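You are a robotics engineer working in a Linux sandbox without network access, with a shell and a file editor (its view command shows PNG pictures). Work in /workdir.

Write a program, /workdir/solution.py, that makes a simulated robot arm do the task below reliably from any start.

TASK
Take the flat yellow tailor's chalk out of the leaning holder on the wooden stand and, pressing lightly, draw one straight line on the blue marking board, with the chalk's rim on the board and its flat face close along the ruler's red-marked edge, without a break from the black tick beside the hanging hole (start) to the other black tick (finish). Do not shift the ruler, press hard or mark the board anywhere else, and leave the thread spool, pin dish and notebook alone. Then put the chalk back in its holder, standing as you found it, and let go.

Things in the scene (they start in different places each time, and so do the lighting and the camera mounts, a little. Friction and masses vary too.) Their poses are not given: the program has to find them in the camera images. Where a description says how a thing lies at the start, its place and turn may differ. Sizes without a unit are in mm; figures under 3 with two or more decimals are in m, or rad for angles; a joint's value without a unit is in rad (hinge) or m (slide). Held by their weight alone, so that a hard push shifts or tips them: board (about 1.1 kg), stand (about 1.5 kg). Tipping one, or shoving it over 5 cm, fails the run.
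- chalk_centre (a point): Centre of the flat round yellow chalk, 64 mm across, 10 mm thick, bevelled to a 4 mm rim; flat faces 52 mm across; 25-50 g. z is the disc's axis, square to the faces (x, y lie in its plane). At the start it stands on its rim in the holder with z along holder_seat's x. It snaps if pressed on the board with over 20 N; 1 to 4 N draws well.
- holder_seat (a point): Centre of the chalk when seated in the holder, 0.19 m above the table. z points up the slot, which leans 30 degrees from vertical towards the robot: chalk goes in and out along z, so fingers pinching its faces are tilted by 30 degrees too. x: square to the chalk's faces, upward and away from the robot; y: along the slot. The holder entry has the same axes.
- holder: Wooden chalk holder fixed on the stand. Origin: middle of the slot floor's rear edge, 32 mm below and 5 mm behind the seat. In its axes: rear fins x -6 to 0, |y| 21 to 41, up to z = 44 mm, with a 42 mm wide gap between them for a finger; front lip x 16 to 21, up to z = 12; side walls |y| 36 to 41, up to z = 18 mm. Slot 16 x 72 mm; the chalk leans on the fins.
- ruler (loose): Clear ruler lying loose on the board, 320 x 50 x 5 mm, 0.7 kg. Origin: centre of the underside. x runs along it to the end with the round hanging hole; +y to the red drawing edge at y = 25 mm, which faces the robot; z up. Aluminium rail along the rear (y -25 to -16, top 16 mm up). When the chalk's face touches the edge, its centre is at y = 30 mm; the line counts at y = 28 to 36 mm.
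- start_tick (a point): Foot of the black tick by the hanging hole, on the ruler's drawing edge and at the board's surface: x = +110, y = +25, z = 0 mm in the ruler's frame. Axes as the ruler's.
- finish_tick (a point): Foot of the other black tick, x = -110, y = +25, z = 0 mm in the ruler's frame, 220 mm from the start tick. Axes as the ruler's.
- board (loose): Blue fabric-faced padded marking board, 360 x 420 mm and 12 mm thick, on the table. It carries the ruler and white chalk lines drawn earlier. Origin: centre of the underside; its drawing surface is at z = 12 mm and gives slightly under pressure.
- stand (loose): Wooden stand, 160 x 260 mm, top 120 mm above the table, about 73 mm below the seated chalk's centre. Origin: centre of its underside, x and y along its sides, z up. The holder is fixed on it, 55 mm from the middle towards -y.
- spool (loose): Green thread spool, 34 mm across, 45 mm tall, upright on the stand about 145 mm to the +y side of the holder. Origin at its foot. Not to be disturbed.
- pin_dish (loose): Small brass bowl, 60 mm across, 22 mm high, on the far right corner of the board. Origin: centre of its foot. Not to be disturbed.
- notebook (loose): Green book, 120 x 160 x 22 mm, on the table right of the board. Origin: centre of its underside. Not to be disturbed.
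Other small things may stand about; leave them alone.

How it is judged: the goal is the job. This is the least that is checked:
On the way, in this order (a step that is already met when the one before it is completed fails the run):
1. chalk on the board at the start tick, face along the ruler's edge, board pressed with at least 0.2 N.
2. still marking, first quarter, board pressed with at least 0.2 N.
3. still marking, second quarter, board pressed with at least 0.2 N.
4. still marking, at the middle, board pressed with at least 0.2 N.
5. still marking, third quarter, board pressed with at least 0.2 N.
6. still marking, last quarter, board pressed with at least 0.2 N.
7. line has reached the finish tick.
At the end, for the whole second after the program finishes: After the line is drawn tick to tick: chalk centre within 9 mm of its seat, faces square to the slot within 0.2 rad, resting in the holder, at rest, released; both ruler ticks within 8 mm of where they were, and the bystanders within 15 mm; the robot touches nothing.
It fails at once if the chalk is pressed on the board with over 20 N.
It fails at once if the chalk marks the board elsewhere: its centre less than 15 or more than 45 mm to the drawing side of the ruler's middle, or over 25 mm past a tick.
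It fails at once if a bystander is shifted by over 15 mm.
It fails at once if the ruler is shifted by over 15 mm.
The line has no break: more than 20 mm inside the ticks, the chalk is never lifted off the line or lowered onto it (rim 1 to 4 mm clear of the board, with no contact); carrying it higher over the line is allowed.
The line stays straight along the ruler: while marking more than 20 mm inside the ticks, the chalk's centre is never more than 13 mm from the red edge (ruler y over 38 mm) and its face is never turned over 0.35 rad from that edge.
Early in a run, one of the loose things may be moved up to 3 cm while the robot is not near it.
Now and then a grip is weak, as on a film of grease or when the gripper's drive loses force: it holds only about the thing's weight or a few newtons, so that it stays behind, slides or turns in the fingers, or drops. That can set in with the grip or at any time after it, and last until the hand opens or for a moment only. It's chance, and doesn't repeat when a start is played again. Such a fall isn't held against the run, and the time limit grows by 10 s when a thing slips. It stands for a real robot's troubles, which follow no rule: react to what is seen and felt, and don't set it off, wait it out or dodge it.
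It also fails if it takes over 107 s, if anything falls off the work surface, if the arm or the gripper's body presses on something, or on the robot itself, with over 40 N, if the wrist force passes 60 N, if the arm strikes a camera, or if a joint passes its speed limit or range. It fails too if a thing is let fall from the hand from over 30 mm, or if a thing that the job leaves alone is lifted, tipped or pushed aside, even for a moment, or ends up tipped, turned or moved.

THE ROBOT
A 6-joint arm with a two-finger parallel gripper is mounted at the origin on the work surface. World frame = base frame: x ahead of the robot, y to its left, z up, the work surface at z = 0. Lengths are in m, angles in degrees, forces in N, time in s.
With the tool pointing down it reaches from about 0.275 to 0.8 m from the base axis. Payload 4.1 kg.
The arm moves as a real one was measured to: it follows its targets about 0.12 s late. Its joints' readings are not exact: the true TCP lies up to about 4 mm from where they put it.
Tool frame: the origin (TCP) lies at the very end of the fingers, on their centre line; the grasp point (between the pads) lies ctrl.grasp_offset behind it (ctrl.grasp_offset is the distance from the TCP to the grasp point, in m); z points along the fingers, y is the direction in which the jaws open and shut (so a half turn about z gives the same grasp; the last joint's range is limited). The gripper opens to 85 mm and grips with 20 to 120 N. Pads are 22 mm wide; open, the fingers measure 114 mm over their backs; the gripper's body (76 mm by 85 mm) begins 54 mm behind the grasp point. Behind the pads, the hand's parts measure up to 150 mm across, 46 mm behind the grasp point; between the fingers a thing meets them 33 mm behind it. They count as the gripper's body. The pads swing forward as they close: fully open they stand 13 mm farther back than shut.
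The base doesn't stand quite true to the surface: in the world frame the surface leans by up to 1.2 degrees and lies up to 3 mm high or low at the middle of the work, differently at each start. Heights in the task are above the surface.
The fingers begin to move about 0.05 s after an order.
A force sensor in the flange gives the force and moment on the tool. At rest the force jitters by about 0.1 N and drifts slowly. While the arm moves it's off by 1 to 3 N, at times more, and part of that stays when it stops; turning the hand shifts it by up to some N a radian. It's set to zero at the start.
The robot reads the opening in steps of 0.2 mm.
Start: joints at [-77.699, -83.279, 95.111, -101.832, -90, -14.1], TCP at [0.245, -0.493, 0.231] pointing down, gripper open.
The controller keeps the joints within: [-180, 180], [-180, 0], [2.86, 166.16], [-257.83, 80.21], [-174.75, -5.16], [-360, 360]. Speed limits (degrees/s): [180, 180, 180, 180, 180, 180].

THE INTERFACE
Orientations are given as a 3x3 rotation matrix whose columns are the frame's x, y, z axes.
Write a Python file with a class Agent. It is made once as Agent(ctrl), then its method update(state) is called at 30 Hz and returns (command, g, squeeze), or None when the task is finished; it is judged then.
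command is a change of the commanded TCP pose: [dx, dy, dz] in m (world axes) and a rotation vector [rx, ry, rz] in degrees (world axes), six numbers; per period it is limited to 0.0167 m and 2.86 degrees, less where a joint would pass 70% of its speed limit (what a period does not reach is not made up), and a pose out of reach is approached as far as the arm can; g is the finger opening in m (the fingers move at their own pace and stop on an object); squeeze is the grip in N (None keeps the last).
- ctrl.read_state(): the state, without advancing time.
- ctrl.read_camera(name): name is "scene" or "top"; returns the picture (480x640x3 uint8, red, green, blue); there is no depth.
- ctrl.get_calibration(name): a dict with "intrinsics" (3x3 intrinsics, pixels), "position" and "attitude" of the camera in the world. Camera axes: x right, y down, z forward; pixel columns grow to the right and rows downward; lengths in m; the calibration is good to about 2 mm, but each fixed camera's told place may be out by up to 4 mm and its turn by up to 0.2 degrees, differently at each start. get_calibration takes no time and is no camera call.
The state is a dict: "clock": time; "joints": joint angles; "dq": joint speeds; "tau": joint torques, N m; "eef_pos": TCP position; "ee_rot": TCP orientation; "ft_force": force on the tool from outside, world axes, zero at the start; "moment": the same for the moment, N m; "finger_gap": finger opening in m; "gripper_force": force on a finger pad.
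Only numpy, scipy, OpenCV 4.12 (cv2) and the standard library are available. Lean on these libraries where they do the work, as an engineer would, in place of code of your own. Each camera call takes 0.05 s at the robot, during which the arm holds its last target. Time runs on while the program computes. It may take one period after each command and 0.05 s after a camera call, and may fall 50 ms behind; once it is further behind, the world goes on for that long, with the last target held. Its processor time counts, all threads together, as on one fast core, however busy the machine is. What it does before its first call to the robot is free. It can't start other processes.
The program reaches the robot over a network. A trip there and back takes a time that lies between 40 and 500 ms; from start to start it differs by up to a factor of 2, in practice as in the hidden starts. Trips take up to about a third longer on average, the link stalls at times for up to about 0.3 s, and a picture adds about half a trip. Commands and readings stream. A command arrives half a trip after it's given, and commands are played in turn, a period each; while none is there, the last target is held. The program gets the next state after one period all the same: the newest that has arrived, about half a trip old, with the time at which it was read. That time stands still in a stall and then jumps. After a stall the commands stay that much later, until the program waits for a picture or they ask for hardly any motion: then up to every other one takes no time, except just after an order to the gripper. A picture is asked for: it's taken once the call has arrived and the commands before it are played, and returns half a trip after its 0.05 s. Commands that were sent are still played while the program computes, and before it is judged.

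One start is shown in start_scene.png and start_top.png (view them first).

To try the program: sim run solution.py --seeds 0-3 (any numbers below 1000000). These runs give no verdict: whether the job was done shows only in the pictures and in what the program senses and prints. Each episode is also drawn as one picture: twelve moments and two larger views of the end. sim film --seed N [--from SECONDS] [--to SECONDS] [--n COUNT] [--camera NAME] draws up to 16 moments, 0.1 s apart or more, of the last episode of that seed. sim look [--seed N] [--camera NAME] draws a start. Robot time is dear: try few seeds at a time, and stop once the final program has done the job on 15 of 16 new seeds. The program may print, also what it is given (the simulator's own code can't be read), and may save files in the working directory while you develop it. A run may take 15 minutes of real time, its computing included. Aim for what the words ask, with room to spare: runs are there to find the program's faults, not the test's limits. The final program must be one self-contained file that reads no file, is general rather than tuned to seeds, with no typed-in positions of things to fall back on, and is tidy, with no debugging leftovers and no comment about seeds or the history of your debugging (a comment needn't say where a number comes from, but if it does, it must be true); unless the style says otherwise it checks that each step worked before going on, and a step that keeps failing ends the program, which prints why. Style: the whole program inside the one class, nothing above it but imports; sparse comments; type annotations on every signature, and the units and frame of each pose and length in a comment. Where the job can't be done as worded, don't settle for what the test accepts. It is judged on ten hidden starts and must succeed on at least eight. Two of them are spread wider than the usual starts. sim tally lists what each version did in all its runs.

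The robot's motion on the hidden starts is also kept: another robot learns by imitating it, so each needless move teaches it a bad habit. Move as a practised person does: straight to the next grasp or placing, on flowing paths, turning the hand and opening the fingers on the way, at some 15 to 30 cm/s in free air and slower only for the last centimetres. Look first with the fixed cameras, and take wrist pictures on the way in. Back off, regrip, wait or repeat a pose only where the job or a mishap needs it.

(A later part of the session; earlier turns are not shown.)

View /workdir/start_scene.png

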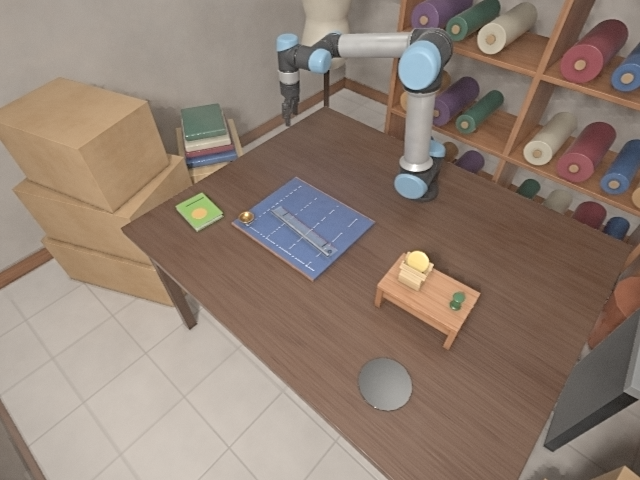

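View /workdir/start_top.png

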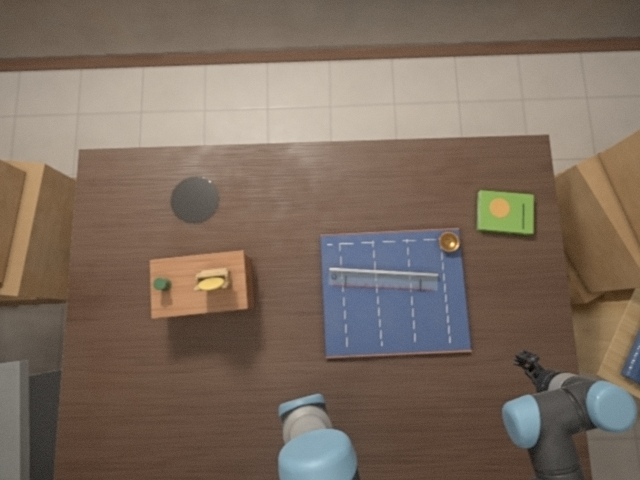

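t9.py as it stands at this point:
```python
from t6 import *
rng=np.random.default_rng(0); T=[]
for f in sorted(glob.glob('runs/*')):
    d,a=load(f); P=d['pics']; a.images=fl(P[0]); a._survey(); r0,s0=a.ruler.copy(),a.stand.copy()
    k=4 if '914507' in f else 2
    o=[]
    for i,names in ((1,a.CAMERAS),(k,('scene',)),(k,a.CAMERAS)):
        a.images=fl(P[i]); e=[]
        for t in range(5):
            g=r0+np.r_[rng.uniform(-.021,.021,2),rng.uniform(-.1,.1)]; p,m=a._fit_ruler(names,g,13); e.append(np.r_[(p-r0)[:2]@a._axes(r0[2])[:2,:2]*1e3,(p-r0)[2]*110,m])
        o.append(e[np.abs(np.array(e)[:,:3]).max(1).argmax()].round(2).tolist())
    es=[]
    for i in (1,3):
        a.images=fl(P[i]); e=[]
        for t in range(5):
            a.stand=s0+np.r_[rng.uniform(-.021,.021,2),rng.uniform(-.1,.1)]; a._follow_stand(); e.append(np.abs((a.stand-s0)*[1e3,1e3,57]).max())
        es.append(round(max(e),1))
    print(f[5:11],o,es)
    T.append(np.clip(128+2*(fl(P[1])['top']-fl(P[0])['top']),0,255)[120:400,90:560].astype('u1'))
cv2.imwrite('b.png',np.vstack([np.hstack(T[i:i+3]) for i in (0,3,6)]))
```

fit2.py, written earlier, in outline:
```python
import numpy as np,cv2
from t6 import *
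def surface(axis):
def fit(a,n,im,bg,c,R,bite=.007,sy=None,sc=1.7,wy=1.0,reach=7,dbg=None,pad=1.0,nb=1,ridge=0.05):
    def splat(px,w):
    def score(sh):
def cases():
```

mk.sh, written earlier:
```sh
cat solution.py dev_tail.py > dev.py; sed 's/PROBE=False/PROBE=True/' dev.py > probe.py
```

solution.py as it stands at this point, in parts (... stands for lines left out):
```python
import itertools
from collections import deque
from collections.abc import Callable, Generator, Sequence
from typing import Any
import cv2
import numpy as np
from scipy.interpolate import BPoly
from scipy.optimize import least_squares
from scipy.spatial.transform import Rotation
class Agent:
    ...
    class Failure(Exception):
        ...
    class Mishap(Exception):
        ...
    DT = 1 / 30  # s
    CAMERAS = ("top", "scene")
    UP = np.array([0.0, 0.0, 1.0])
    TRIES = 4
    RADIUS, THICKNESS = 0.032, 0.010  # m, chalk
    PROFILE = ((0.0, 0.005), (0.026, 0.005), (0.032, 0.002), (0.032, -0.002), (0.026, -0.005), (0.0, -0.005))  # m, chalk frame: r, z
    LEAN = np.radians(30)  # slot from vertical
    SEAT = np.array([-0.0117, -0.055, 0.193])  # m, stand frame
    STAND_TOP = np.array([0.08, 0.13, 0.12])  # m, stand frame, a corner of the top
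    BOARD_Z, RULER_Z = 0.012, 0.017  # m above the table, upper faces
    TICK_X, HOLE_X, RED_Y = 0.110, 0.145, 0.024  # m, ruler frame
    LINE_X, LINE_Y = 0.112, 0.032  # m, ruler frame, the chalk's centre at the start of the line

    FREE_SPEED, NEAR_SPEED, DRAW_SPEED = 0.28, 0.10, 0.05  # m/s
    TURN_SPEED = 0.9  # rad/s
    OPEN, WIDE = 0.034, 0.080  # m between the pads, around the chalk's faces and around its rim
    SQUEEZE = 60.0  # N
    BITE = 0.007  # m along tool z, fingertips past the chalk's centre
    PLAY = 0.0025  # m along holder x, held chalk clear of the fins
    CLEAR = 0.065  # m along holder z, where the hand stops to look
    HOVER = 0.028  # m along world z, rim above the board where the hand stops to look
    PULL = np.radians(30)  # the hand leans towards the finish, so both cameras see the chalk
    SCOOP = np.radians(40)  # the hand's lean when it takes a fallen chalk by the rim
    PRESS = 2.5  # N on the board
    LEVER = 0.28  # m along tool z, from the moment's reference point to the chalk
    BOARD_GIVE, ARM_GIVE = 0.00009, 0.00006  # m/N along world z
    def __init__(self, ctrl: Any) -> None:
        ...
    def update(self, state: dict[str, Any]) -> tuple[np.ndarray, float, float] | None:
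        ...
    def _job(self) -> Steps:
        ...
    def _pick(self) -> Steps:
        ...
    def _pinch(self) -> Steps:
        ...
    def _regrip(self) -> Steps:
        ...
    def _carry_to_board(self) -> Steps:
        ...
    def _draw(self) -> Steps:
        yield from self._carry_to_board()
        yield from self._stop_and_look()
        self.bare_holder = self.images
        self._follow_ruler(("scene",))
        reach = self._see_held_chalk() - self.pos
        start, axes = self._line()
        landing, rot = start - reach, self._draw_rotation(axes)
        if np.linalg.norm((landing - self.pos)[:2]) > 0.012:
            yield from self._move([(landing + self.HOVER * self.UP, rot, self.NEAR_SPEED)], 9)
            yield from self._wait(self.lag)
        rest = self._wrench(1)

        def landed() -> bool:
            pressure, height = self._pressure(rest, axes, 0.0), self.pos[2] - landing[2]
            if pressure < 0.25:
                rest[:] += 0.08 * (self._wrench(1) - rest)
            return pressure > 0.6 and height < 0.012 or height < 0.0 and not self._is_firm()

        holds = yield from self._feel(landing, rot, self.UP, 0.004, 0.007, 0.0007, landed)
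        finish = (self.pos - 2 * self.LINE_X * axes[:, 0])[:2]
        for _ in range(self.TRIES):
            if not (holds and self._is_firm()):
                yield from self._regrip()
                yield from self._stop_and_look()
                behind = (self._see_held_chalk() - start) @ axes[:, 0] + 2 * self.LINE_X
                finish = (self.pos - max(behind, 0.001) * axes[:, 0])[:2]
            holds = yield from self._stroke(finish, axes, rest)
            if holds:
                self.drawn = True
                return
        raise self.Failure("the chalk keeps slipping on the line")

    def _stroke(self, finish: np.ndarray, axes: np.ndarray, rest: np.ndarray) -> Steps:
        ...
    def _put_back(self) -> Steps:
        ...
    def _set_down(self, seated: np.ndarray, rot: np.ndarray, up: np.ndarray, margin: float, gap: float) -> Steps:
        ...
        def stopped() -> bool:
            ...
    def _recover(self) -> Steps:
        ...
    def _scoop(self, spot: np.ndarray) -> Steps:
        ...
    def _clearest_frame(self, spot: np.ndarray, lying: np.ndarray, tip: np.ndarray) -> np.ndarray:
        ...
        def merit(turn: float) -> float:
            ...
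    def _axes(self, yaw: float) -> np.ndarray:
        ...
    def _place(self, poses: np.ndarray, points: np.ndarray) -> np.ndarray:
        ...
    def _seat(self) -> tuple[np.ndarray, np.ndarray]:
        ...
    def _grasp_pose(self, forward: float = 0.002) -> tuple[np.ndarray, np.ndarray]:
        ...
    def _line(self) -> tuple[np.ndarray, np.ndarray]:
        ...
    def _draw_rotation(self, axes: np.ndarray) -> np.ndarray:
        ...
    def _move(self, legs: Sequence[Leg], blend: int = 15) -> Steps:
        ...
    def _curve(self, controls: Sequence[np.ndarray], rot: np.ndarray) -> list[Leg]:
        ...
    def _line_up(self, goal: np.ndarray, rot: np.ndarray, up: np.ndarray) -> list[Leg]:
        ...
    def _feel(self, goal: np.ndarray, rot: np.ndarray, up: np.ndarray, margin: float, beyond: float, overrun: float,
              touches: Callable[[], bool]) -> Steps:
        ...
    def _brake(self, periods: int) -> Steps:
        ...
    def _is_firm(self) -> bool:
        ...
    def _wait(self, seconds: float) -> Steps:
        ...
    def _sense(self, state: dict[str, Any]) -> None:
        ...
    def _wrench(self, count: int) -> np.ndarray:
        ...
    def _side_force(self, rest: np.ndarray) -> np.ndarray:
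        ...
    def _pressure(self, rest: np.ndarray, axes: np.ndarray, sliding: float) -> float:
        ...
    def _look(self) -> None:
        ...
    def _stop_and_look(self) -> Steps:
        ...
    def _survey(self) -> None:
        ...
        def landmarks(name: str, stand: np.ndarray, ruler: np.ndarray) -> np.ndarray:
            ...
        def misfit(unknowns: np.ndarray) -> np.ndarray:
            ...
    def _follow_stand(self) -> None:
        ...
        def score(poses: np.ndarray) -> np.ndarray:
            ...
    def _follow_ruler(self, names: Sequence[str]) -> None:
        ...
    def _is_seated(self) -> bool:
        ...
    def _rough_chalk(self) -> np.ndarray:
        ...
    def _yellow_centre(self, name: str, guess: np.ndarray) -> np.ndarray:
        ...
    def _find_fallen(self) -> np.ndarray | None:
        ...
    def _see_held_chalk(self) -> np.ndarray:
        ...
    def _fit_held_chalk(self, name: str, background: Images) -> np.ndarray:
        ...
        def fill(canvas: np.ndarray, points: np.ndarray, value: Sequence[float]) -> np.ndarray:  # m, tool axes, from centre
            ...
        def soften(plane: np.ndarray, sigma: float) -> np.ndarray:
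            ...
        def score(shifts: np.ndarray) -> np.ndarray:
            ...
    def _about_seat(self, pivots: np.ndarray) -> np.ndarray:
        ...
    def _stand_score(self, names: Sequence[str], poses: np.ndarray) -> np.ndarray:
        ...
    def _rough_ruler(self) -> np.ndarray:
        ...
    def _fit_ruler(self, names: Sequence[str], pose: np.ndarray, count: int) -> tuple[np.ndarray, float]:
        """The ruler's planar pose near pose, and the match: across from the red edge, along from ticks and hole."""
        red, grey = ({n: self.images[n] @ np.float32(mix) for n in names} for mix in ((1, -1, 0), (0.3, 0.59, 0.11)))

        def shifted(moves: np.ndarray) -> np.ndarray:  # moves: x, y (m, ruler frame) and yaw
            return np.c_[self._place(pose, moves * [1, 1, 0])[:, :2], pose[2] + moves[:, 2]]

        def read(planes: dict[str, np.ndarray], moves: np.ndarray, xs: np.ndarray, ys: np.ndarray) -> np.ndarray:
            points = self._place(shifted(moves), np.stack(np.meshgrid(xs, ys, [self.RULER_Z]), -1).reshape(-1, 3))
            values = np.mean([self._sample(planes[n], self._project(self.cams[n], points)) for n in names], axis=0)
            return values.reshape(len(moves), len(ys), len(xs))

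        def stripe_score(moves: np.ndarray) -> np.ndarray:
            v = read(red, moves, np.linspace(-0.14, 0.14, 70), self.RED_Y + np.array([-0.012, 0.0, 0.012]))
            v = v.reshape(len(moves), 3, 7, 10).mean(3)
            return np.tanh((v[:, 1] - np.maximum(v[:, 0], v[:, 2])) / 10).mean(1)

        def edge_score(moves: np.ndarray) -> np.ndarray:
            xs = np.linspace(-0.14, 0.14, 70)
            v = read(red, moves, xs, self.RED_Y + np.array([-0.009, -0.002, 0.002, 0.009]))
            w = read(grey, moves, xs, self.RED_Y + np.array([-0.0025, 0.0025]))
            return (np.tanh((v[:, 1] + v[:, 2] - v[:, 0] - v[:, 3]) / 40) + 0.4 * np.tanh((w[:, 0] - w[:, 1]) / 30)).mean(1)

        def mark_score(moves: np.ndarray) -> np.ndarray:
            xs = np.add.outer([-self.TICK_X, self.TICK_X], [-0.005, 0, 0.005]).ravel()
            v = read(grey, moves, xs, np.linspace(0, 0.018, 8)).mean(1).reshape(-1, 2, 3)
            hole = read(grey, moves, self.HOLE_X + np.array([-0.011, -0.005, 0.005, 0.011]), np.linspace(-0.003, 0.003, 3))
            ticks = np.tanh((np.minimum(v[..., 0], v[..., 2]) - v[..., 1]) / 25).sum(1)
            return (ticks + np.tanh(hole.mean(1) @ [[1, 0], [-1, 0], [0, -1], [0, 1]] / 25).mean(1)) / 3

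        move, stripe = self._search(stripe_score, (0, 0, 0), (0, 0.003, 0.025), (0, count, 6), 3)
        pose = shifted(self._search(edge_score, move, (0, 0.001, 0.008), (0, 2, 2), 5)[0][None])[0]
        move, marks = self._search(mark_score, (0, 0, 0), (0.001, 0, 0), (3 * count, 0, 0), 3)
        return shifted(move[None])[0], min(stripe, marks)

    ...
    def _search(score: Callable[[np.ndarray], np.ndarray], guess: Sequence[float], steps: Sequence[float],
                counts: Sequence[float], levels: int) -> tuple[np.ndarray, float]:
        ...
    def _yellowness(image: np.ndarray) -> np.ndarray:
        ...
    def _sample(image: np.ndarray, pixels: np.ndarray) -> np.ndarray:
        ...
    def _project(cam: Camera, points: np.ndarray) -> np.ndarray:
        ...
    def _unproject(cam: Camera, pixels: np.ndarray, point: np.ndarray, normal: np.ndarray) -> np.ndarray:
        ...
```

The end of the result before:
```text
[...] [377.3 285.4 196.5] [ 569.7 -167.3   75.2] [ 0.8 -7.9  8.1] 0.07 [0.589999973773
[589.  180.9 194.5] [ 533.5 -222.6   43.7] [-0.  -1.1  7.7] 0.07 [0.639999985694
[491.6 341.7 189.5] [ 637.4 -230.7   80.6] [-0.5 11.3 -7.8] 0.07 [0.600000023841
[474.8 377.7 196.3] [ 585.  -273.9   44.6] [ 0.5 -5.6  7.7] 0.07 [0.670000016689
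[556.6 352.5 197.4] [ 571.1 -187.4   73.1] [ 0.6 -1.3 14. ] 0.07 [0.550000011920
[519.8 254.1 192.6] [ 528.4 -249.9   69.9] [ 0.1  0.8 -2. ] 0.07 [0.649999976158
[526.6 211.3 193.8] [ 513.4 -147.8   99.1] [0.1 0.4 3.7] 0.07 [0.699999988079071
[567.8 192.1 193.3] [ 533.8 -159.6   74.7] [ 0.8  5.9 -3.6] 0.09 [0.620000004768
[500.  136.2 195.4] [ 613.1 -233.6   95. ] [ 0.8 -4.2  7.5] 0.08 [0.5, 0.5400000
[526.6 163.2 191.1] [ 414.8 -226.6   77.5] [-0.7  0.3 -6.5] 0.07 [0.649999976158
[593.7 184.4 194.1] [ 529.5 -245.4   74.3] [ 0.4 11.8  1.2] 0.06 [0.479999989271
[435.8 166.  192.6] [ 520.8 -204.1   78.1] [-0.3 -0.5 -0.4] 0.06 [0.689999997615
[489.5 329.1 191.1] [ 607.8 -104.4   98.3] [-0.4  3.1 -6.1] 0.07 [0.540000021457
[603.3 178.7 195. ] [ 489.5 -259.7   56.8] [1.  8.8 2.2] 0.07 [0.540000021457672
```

```bash
cd /workdir; python3 - <<'E'
s=open('/workdir/solution.py').read()
def rep(a,b):
    global s
    assert s.count(a)==1,a
    s=s.replace(a,b)
rep('''        red, grey = ({n: self.images[n] @ np.float32(mix) for n in names} for mix in ((1, -1, 0), (0.3, 0.59, 0.11)))
''','''        red, blue, grey = ({n: self.images[n] @ np.float32(mix) for n in names}
                           for mix in ((1, -1, 0), (-0.6, -0.6, 1), (0.3, 0.59, 0.11)))
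''')
rep('''            v = read(red, moves, np.linspace(-0.14, 0.14, 70), self.RED_Y + np.array([-0.012, 0.0, 0.012]))
            v = v.reshape(len(moves), 3, 7, 10).mean(3)
            return np.tanh((v[:, 1] - np.maximum(v[:, 0], v[:, 2])) / 10).mean(1)
''','''            xs, ys = np.linspace(-0.14, 0.14, 56), self.RED_Y + np.array([-0.012, 0.0, 0.012])
            v, w = (read(plane, moves, xs, ys).reshape(len(moves), 3, 7, 8).mean(3) for plane in (red, blue))
            return (np.tanh((v[:, 1] - np.maximum(v[:, 0], v[:, 2])) / 10) + np.tanh((w[:, 2] - w[:, 0]) / 20)).mean(1) / 2
''')
open('/workdir/solution.py','w').write(s)
E
export OMP_NUM_THREADS=1; python3 t9.py
cat > t10.py <<'E'
from fit2 import *
from scipy.optimize import least_squares
cs=list(cases())
for kw in (dict(wy=0),dict(),dict(wy=0,ridge=.01),dict(wy=0,ridge=.3),dict(wy=.5,ridge=.3),dict(wy=.5,ridge=.01),dict(wy=0,sc=1.4),dict(wy=0,sc=2.),dict(wy=0,pad=0.3),dict(wy=2,pad=.3)):
    E={}
    for f,d,a,P,p in cs:
        R=p['st']['ee_rot']; g=p['st']['eef_pos']-.007*R[:,2]
        r=[fit(a,n,fl(p)[n],fl(P[1])[n],g,R,**kw)[0] for n in a.CAMERAS]
        x=a._axes(a.ruler[2])[:,0]; u=np.diff(a._project(a.cams['top'],np.array([g,g+.01*x])),axis=0)[0]; u/=np.linalg.norm(u)
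        for nm,w,wp in(('eq',1,0),('w.4',.4,0),('prior',.6,1)):
            def res(X):
                t=a._project(a.cams['top'],X)-r[0]
                return np.r_[t@u*w,(t[0]*u[1]-t[1]*u[0])*1.5,a._project(a.cams['scene'],X)-r[1],(X-g)*wp*.3/.0035]
            c=least_squares(res,g,x_scale=.001).x; E.setdefault(nm,[]).append(err(a,d,p,c))
    print(kw,*['%s z %.1f+-%.1f y %.1f+-%.1f |'%(k,np.mean(v,0)[0],np.std(v,0)[0],np.mean(v,0)[1],np.std(v,0)[1]) for k,v in E.items()])
E
python3 t10.py
```

```text
112276 [[-0.03, -0.5, 0.2, 0.76], [0.41, -0.9, 0.94, 0.57], [0.03, -0.82, -0.05, 0.49]] [np.float64(0.5), np.float64(0.6)]
121497 [[0.16, -0.5, -0.12, 0.8], [-0.06, -0.8, 0.24, 0.57], [0.0, -0.7, 0.23, 0.47]] [np.float64(0.3), np.float64(0.4)]
490251 [[1.03, -0.18, -0.2, 0.67], [2.08, -0.23, 0.28, 0.49], [1.75, 0.13, 0.43, 0.42]] [np.float64(1.4), np.float64(1.6)]
618683 [[-0.35, -0.03, -0.39, 0.74], [-0.85, -0.46, -0.14, 0.35], [-0.87, 0.86, -1.83, 0.37]] [np.float64(0.7), np.float64(0.3)]
627790 [[0.56, 0.16, -0.07, 0.77], [0.6, -1.04, -0.33, 0.6], [0.29, 4.05, 6.79, 0.29]] [np.float64(0.6), np.float64(0.9)]
661412 [[0.39, -0.22, 0.18, 0.74], [0.2, -0.83, 0.2, 0.61], [0.09, -0.81, 1.47, 0.4]] [np.float64(0.2), np.float64(0.2)]
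720415 [[-0.31, 0.04, -0.72, 0.7], [-1.14, -0.16, 0.11, 0.5], [-1.03, 0.66, 0.69, 0.34]] [np.float64(1.2), np.float64(1.0)]
765817 [[0.26, -0.18, -0.42, 0.75], [0.34, -0.15, -0.53, 0.66], [0.32, -0.61, -0.95, 0.48]] [np.float64(0.6), np.float64(1.2)]
824464 [[0.43, -0.55, 0.05, 0.65], [0.51, -1.08, -0.16, 0.55], [-0.26, -0.52, -0.09, 0.32]] [np.float64(0.3), np.float64(0.7)]
914507 [[0.54, -0.37, -0.58, 0.6], [0.9, -0.2, -0.51, 0.58], [-0.35, 0.2, -0.56, 0.42]] [np.float64(0.6), np.float64(0.6)]
{'wy': 0} eq z 1.2+-1.6 y 0.2+-0.6 | w.4 z 1.8+-1.5 y 0.1+-0.6 | prior z 0.8+-1.3 y 0.2+-0.6 |
{} eq z -0.5+-1.9 y 0.5+-0.6 | w.4 z 0.2+-1.5 y 0.5+-0.6 | prior z -0.6+-1.3 y 0.5+-0.6 |
{'wy': 0, 'ridge': 0.01} eq z 1.1+-1.9 y 0.2+-0.7 | w.4 z 1.6+-1.7 y 0.2+-0.7 | prior z 0.6+-1.2 y 0.2+-0.7 |
{'wy': 0, 'ridge': 0.3} eq z 2.1+-1.6 y 0.3+-0.6 | w.4 z 3.1+-1.4 y 0.2+-0.6 | prior z 1.7+-1.3 y 0.3+-0.6 |
{'wy': 0.5, 'ridge': 0.3} eq z 1.4+-1.5 y 0.4+-0.6 | w.4 z 2.3+-1.2 y 0.4+-0.6 | prior z 1.1+-1.2 y 0.4+-0.6 |
{'wy': 0.5, 'ridge': 0.01} eq z -0.0+-2.3 y 0.3+-0.5 | w.4 z 0.8+-1.9 y 0.3+-0.6 | prior z -0.2+-1.5 y 0.3+-0.5 |
{'wy': 0, 'sc': 1.4} eq z 1.0+-2.0 y 0.2+-0.6 | w.4 z 1.9+-1.6 y 0.1+-0.7 | prior z 0.7+-1.3 y 0.2+-0.6 |
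{'wy': 0, 'sc': 2.0} eq z 1.0+-1.4 y 0.3+-0.6 | w.4 z 1.6+-1.5 y 0.2+-0.7 | prior z 0.6+-1.3 y 0.3+-0.6 |
{'wy': 0, 'pad': 0.3} eq z 1.4+-1.7 y 0.2+-0.6 | w.4 z 2.0+-1.5 y 0.1+-0.6 | prior z 1.0+-1.3 y 0.2+-0.6 |
{'wy': 2, 'pad': 0.3} eq z -1.3+-2.5 y 0.6+-0.5 | w.4 z -0.6+-2.2 y 0.6+-0.5 | prior z -1.2+-1.9 y 0.6+-0.5 |
```

```bash
cd /workdir; python3 - <<'E'
s=open('/workdir/solution.py').read()
def rep(a,b):
    global s
    assert s.count(a)==1,a
    s=s.replace(a,b)
rep("0.112, 0.032 ","0.112, 0.0323 ")
rep('''        holds = yield from self._feel(landing, rot, self.UP, 0.004, 0.007, 0.0007, landed)
''','''        doubt = max(reach[2] + self.BITE * rot[2, 2] - 0.008, 0.0)  # m, chalk seen oddly high in the fingers
        holds = yield from self._feel(landing, rot, self.UP, 0.004 + doubt, 0.007, 0.0007, landed)
''')
rep("pressure > 0.6 and height < 0.012 or","pressure > 0.6 and height < 0.018 or")
open('/workdir/solution.py','w').write(s)
E
sh mk.sh; sim run dev.py --seeds 8,10-14 | grep -v -e 'drawn,' -e printed
```

```text
seed 8: ran (37.96 s, 0.38 s of it while the program computed)
  peaks (forces smoothed over 0.04 s; joint_speed as a share of its limit): {'wrist_N': 11.81, 'joint_speed': 0.39}
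    id 914507
    lag 0.44 seat [436.  165.8 192.6] yaw -7.2 ruler [ 520.7 -204.2   78.1] table [-0.3 -1.1 -0.4]
    pinch shift -1.9 peak 0.3 N end 0.2
    in hand [11.9 -1.5 -9.2]
    feel t=10.5 False margin 0.004 err -6.6 mm, 8.9 s
    The grip is weak: gripping again.
    in hand [  1.7  -4.5 -11.4]
    stroke 6.1 s  N(M) 2.2..3.0 mean 2.7  Fz 2.4..3.4 mean 3.0 side -0.1..0.0 slope 0.0033 seen 0.0007
    feel t=30.9 True margin 0.008502587605106082 err 2.6 mm, 3.6 s
    Done: the line is drawn and the chalk is back in its holder.
seed 10: ran (34.13 s, 0.27 s of it while the program computed)
  peaks (forces smoothed over 0.04 s; joint_speed as a share of its limit): {'wrist_N': 13.71, 'joint_speed': 0.35}
    id 409093
    lag 0.46 seat [474.9 377.6 196.3] yaw -4.8 ruler [ 584.9 -273.9   44.6] table [ 0.5 -5.4  7.7]
    pinch shift -0.8 peak 0.3 N end 0.3
    RULER moved t=13.9 [-8.   8.1 -6. ]
    in hand [ 0.4  0.8 -9.1]
    feel t=13.9 True margin 0.004 err 2.0 mm, 3.7 s
    stroke 5.9 s  N(M) 1.7..2.3 mean 2.0  Fz 1.2..2.5 mean 1.8 side -0.1..0.0 slope 0.0067 seen -0.0006
    feel t=28.0 False margin 0.002 err 1.8 mm, 2.5 s
    Done: the line is drawn and the chalk is back in its holder.
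seed 11: ran (64.64 s, 0.68 s of it while the program computed)
  peaks (forces smoothed over 0.04 s; joint_speed as a share of its limit): {'wrist_N': 22.2, 'joint_speed': 0.61}
    id 779297
    lag 0.39 seat [526.4 163.3 191. ] yaw 0.2 ruler [ 414.7 -226.8   77.4] table [-0.7  0.6 -6.7]
    pinch shift -1.9 peak 0.3 N end 0.1
    in hand [ 50.3 -13.3  56.5]
    feel t=11.6 False margin 0.004 err -6.5 mm, 7.8 s
    The grip is weak: gripping again.
    Mishap: the chalk slipped out of the fingers.
    feel t=24.1 True margin 0.008 err -7.5 mm, 5.8 s
    feel t=36.3 False margin 0.006 err 1.2 mm, 2.8 s
    Mishap: the fingers did not close on the chalk's faces.
    Mishap: the fingers did not close on the chalk's faces.
    STAND moved t=59.0 [ 7.8 -2.   1.5]
    Stopped: the fallen chalk is not seen.
seed 12: ran (32.67 s, 0.25 s of it while the program computed)
  peaks (forces smoothed over 0.04 s; joint_speed as a share of its limit): {'wrist_N': 2.63, 'joint_speed': 0.33}
    id 255004
    lag 0.39 seat [492.  342.1 189.5] yaw 1.0 ruler [ 637.9 -230.1   80.6] table [-0.4 12.2 -8. ]
    pinch shift -4.5 peak 0.2 N end 0.1
    in hand [  5.2  -1.4 -10.3]
    feel t=11.3 True margin 0.004 err -3.1 mm, 6.0 s
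    stroke 5.7 s  N(M) 1.9..2.6 mean 2.3  Fz 1.7..2.8 mean 2.2 side -0.1..0.2 slope 0.0067 seen 0.0059
    feel t=27.2 False margin 0.002 err 1.6 mm, 2.2 s
    Done: the line is drawn and the chalk is back in its holder.
seed 13: ran (28.34 s, 0.19 s of it while the program computed)
  peaks (forces smoothed over 0.04 s; joint_speed as a share of its limit): {'wrist_N': 4.18, 'joint_speed': 0.27}
    id 983923
    lag 0.42 seat [603.9 178.3 194.7] yaw 8.8 ruler [ 489.4 -260.    56.9] table [0.8 6.  2.6]
    pinch shift -4.8 peak 0.4 N end 0.4
    in hand [ -4.  -4. -13.]
    feel t=10.8 True margin 0.004 err 5.1 mm, 1.7 s
    stroke 6.1 s  N(M) 2.1..3.1 mean 2.6  Fz 2.3..4.2 mean 2.9 side -0.2..-0.0 slope 0.0021 seen -0.0054
    feel t=22.6 False margin 0.002 err 2.0 mm, 2.4 s
    Done: the line is drawn and the chalk is back in its holder.
seed 14: ran (28.82 s, 0.17 s of it while the program computed)
  peaks (forces smoothed over 0.04 s; joint_speed as a share of its limit): {'wrist_N': 3.05, 'joint_speed': 0.39}
    id 941474
    lag 0.37 seat [489.2 328.8 191.1] yaw -12.5 ruler [ 607.4 -104.8   98.2] table [-0.5  3.3 -5.7]
    pinch shift -2.2 peak 0.3 N end 0.1
    in hand [-0.5 -2.  -9.8]
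    feel t=10.4 True margin 0.004 err 0.7 mm, 3.6 s
    stroke 5.7 s  N(M) 2.2..2.8 mean 2.4  Fz 1.8..3.1 mean 2.5 side -0.0..0.1 slope 0.0080 seen 0.0062
    feel t=23.6 False margin 0.002 err 1.2 mm, 2.1 s
    Done: the line is drawn and the chalk is back in its holder.
6 run
```

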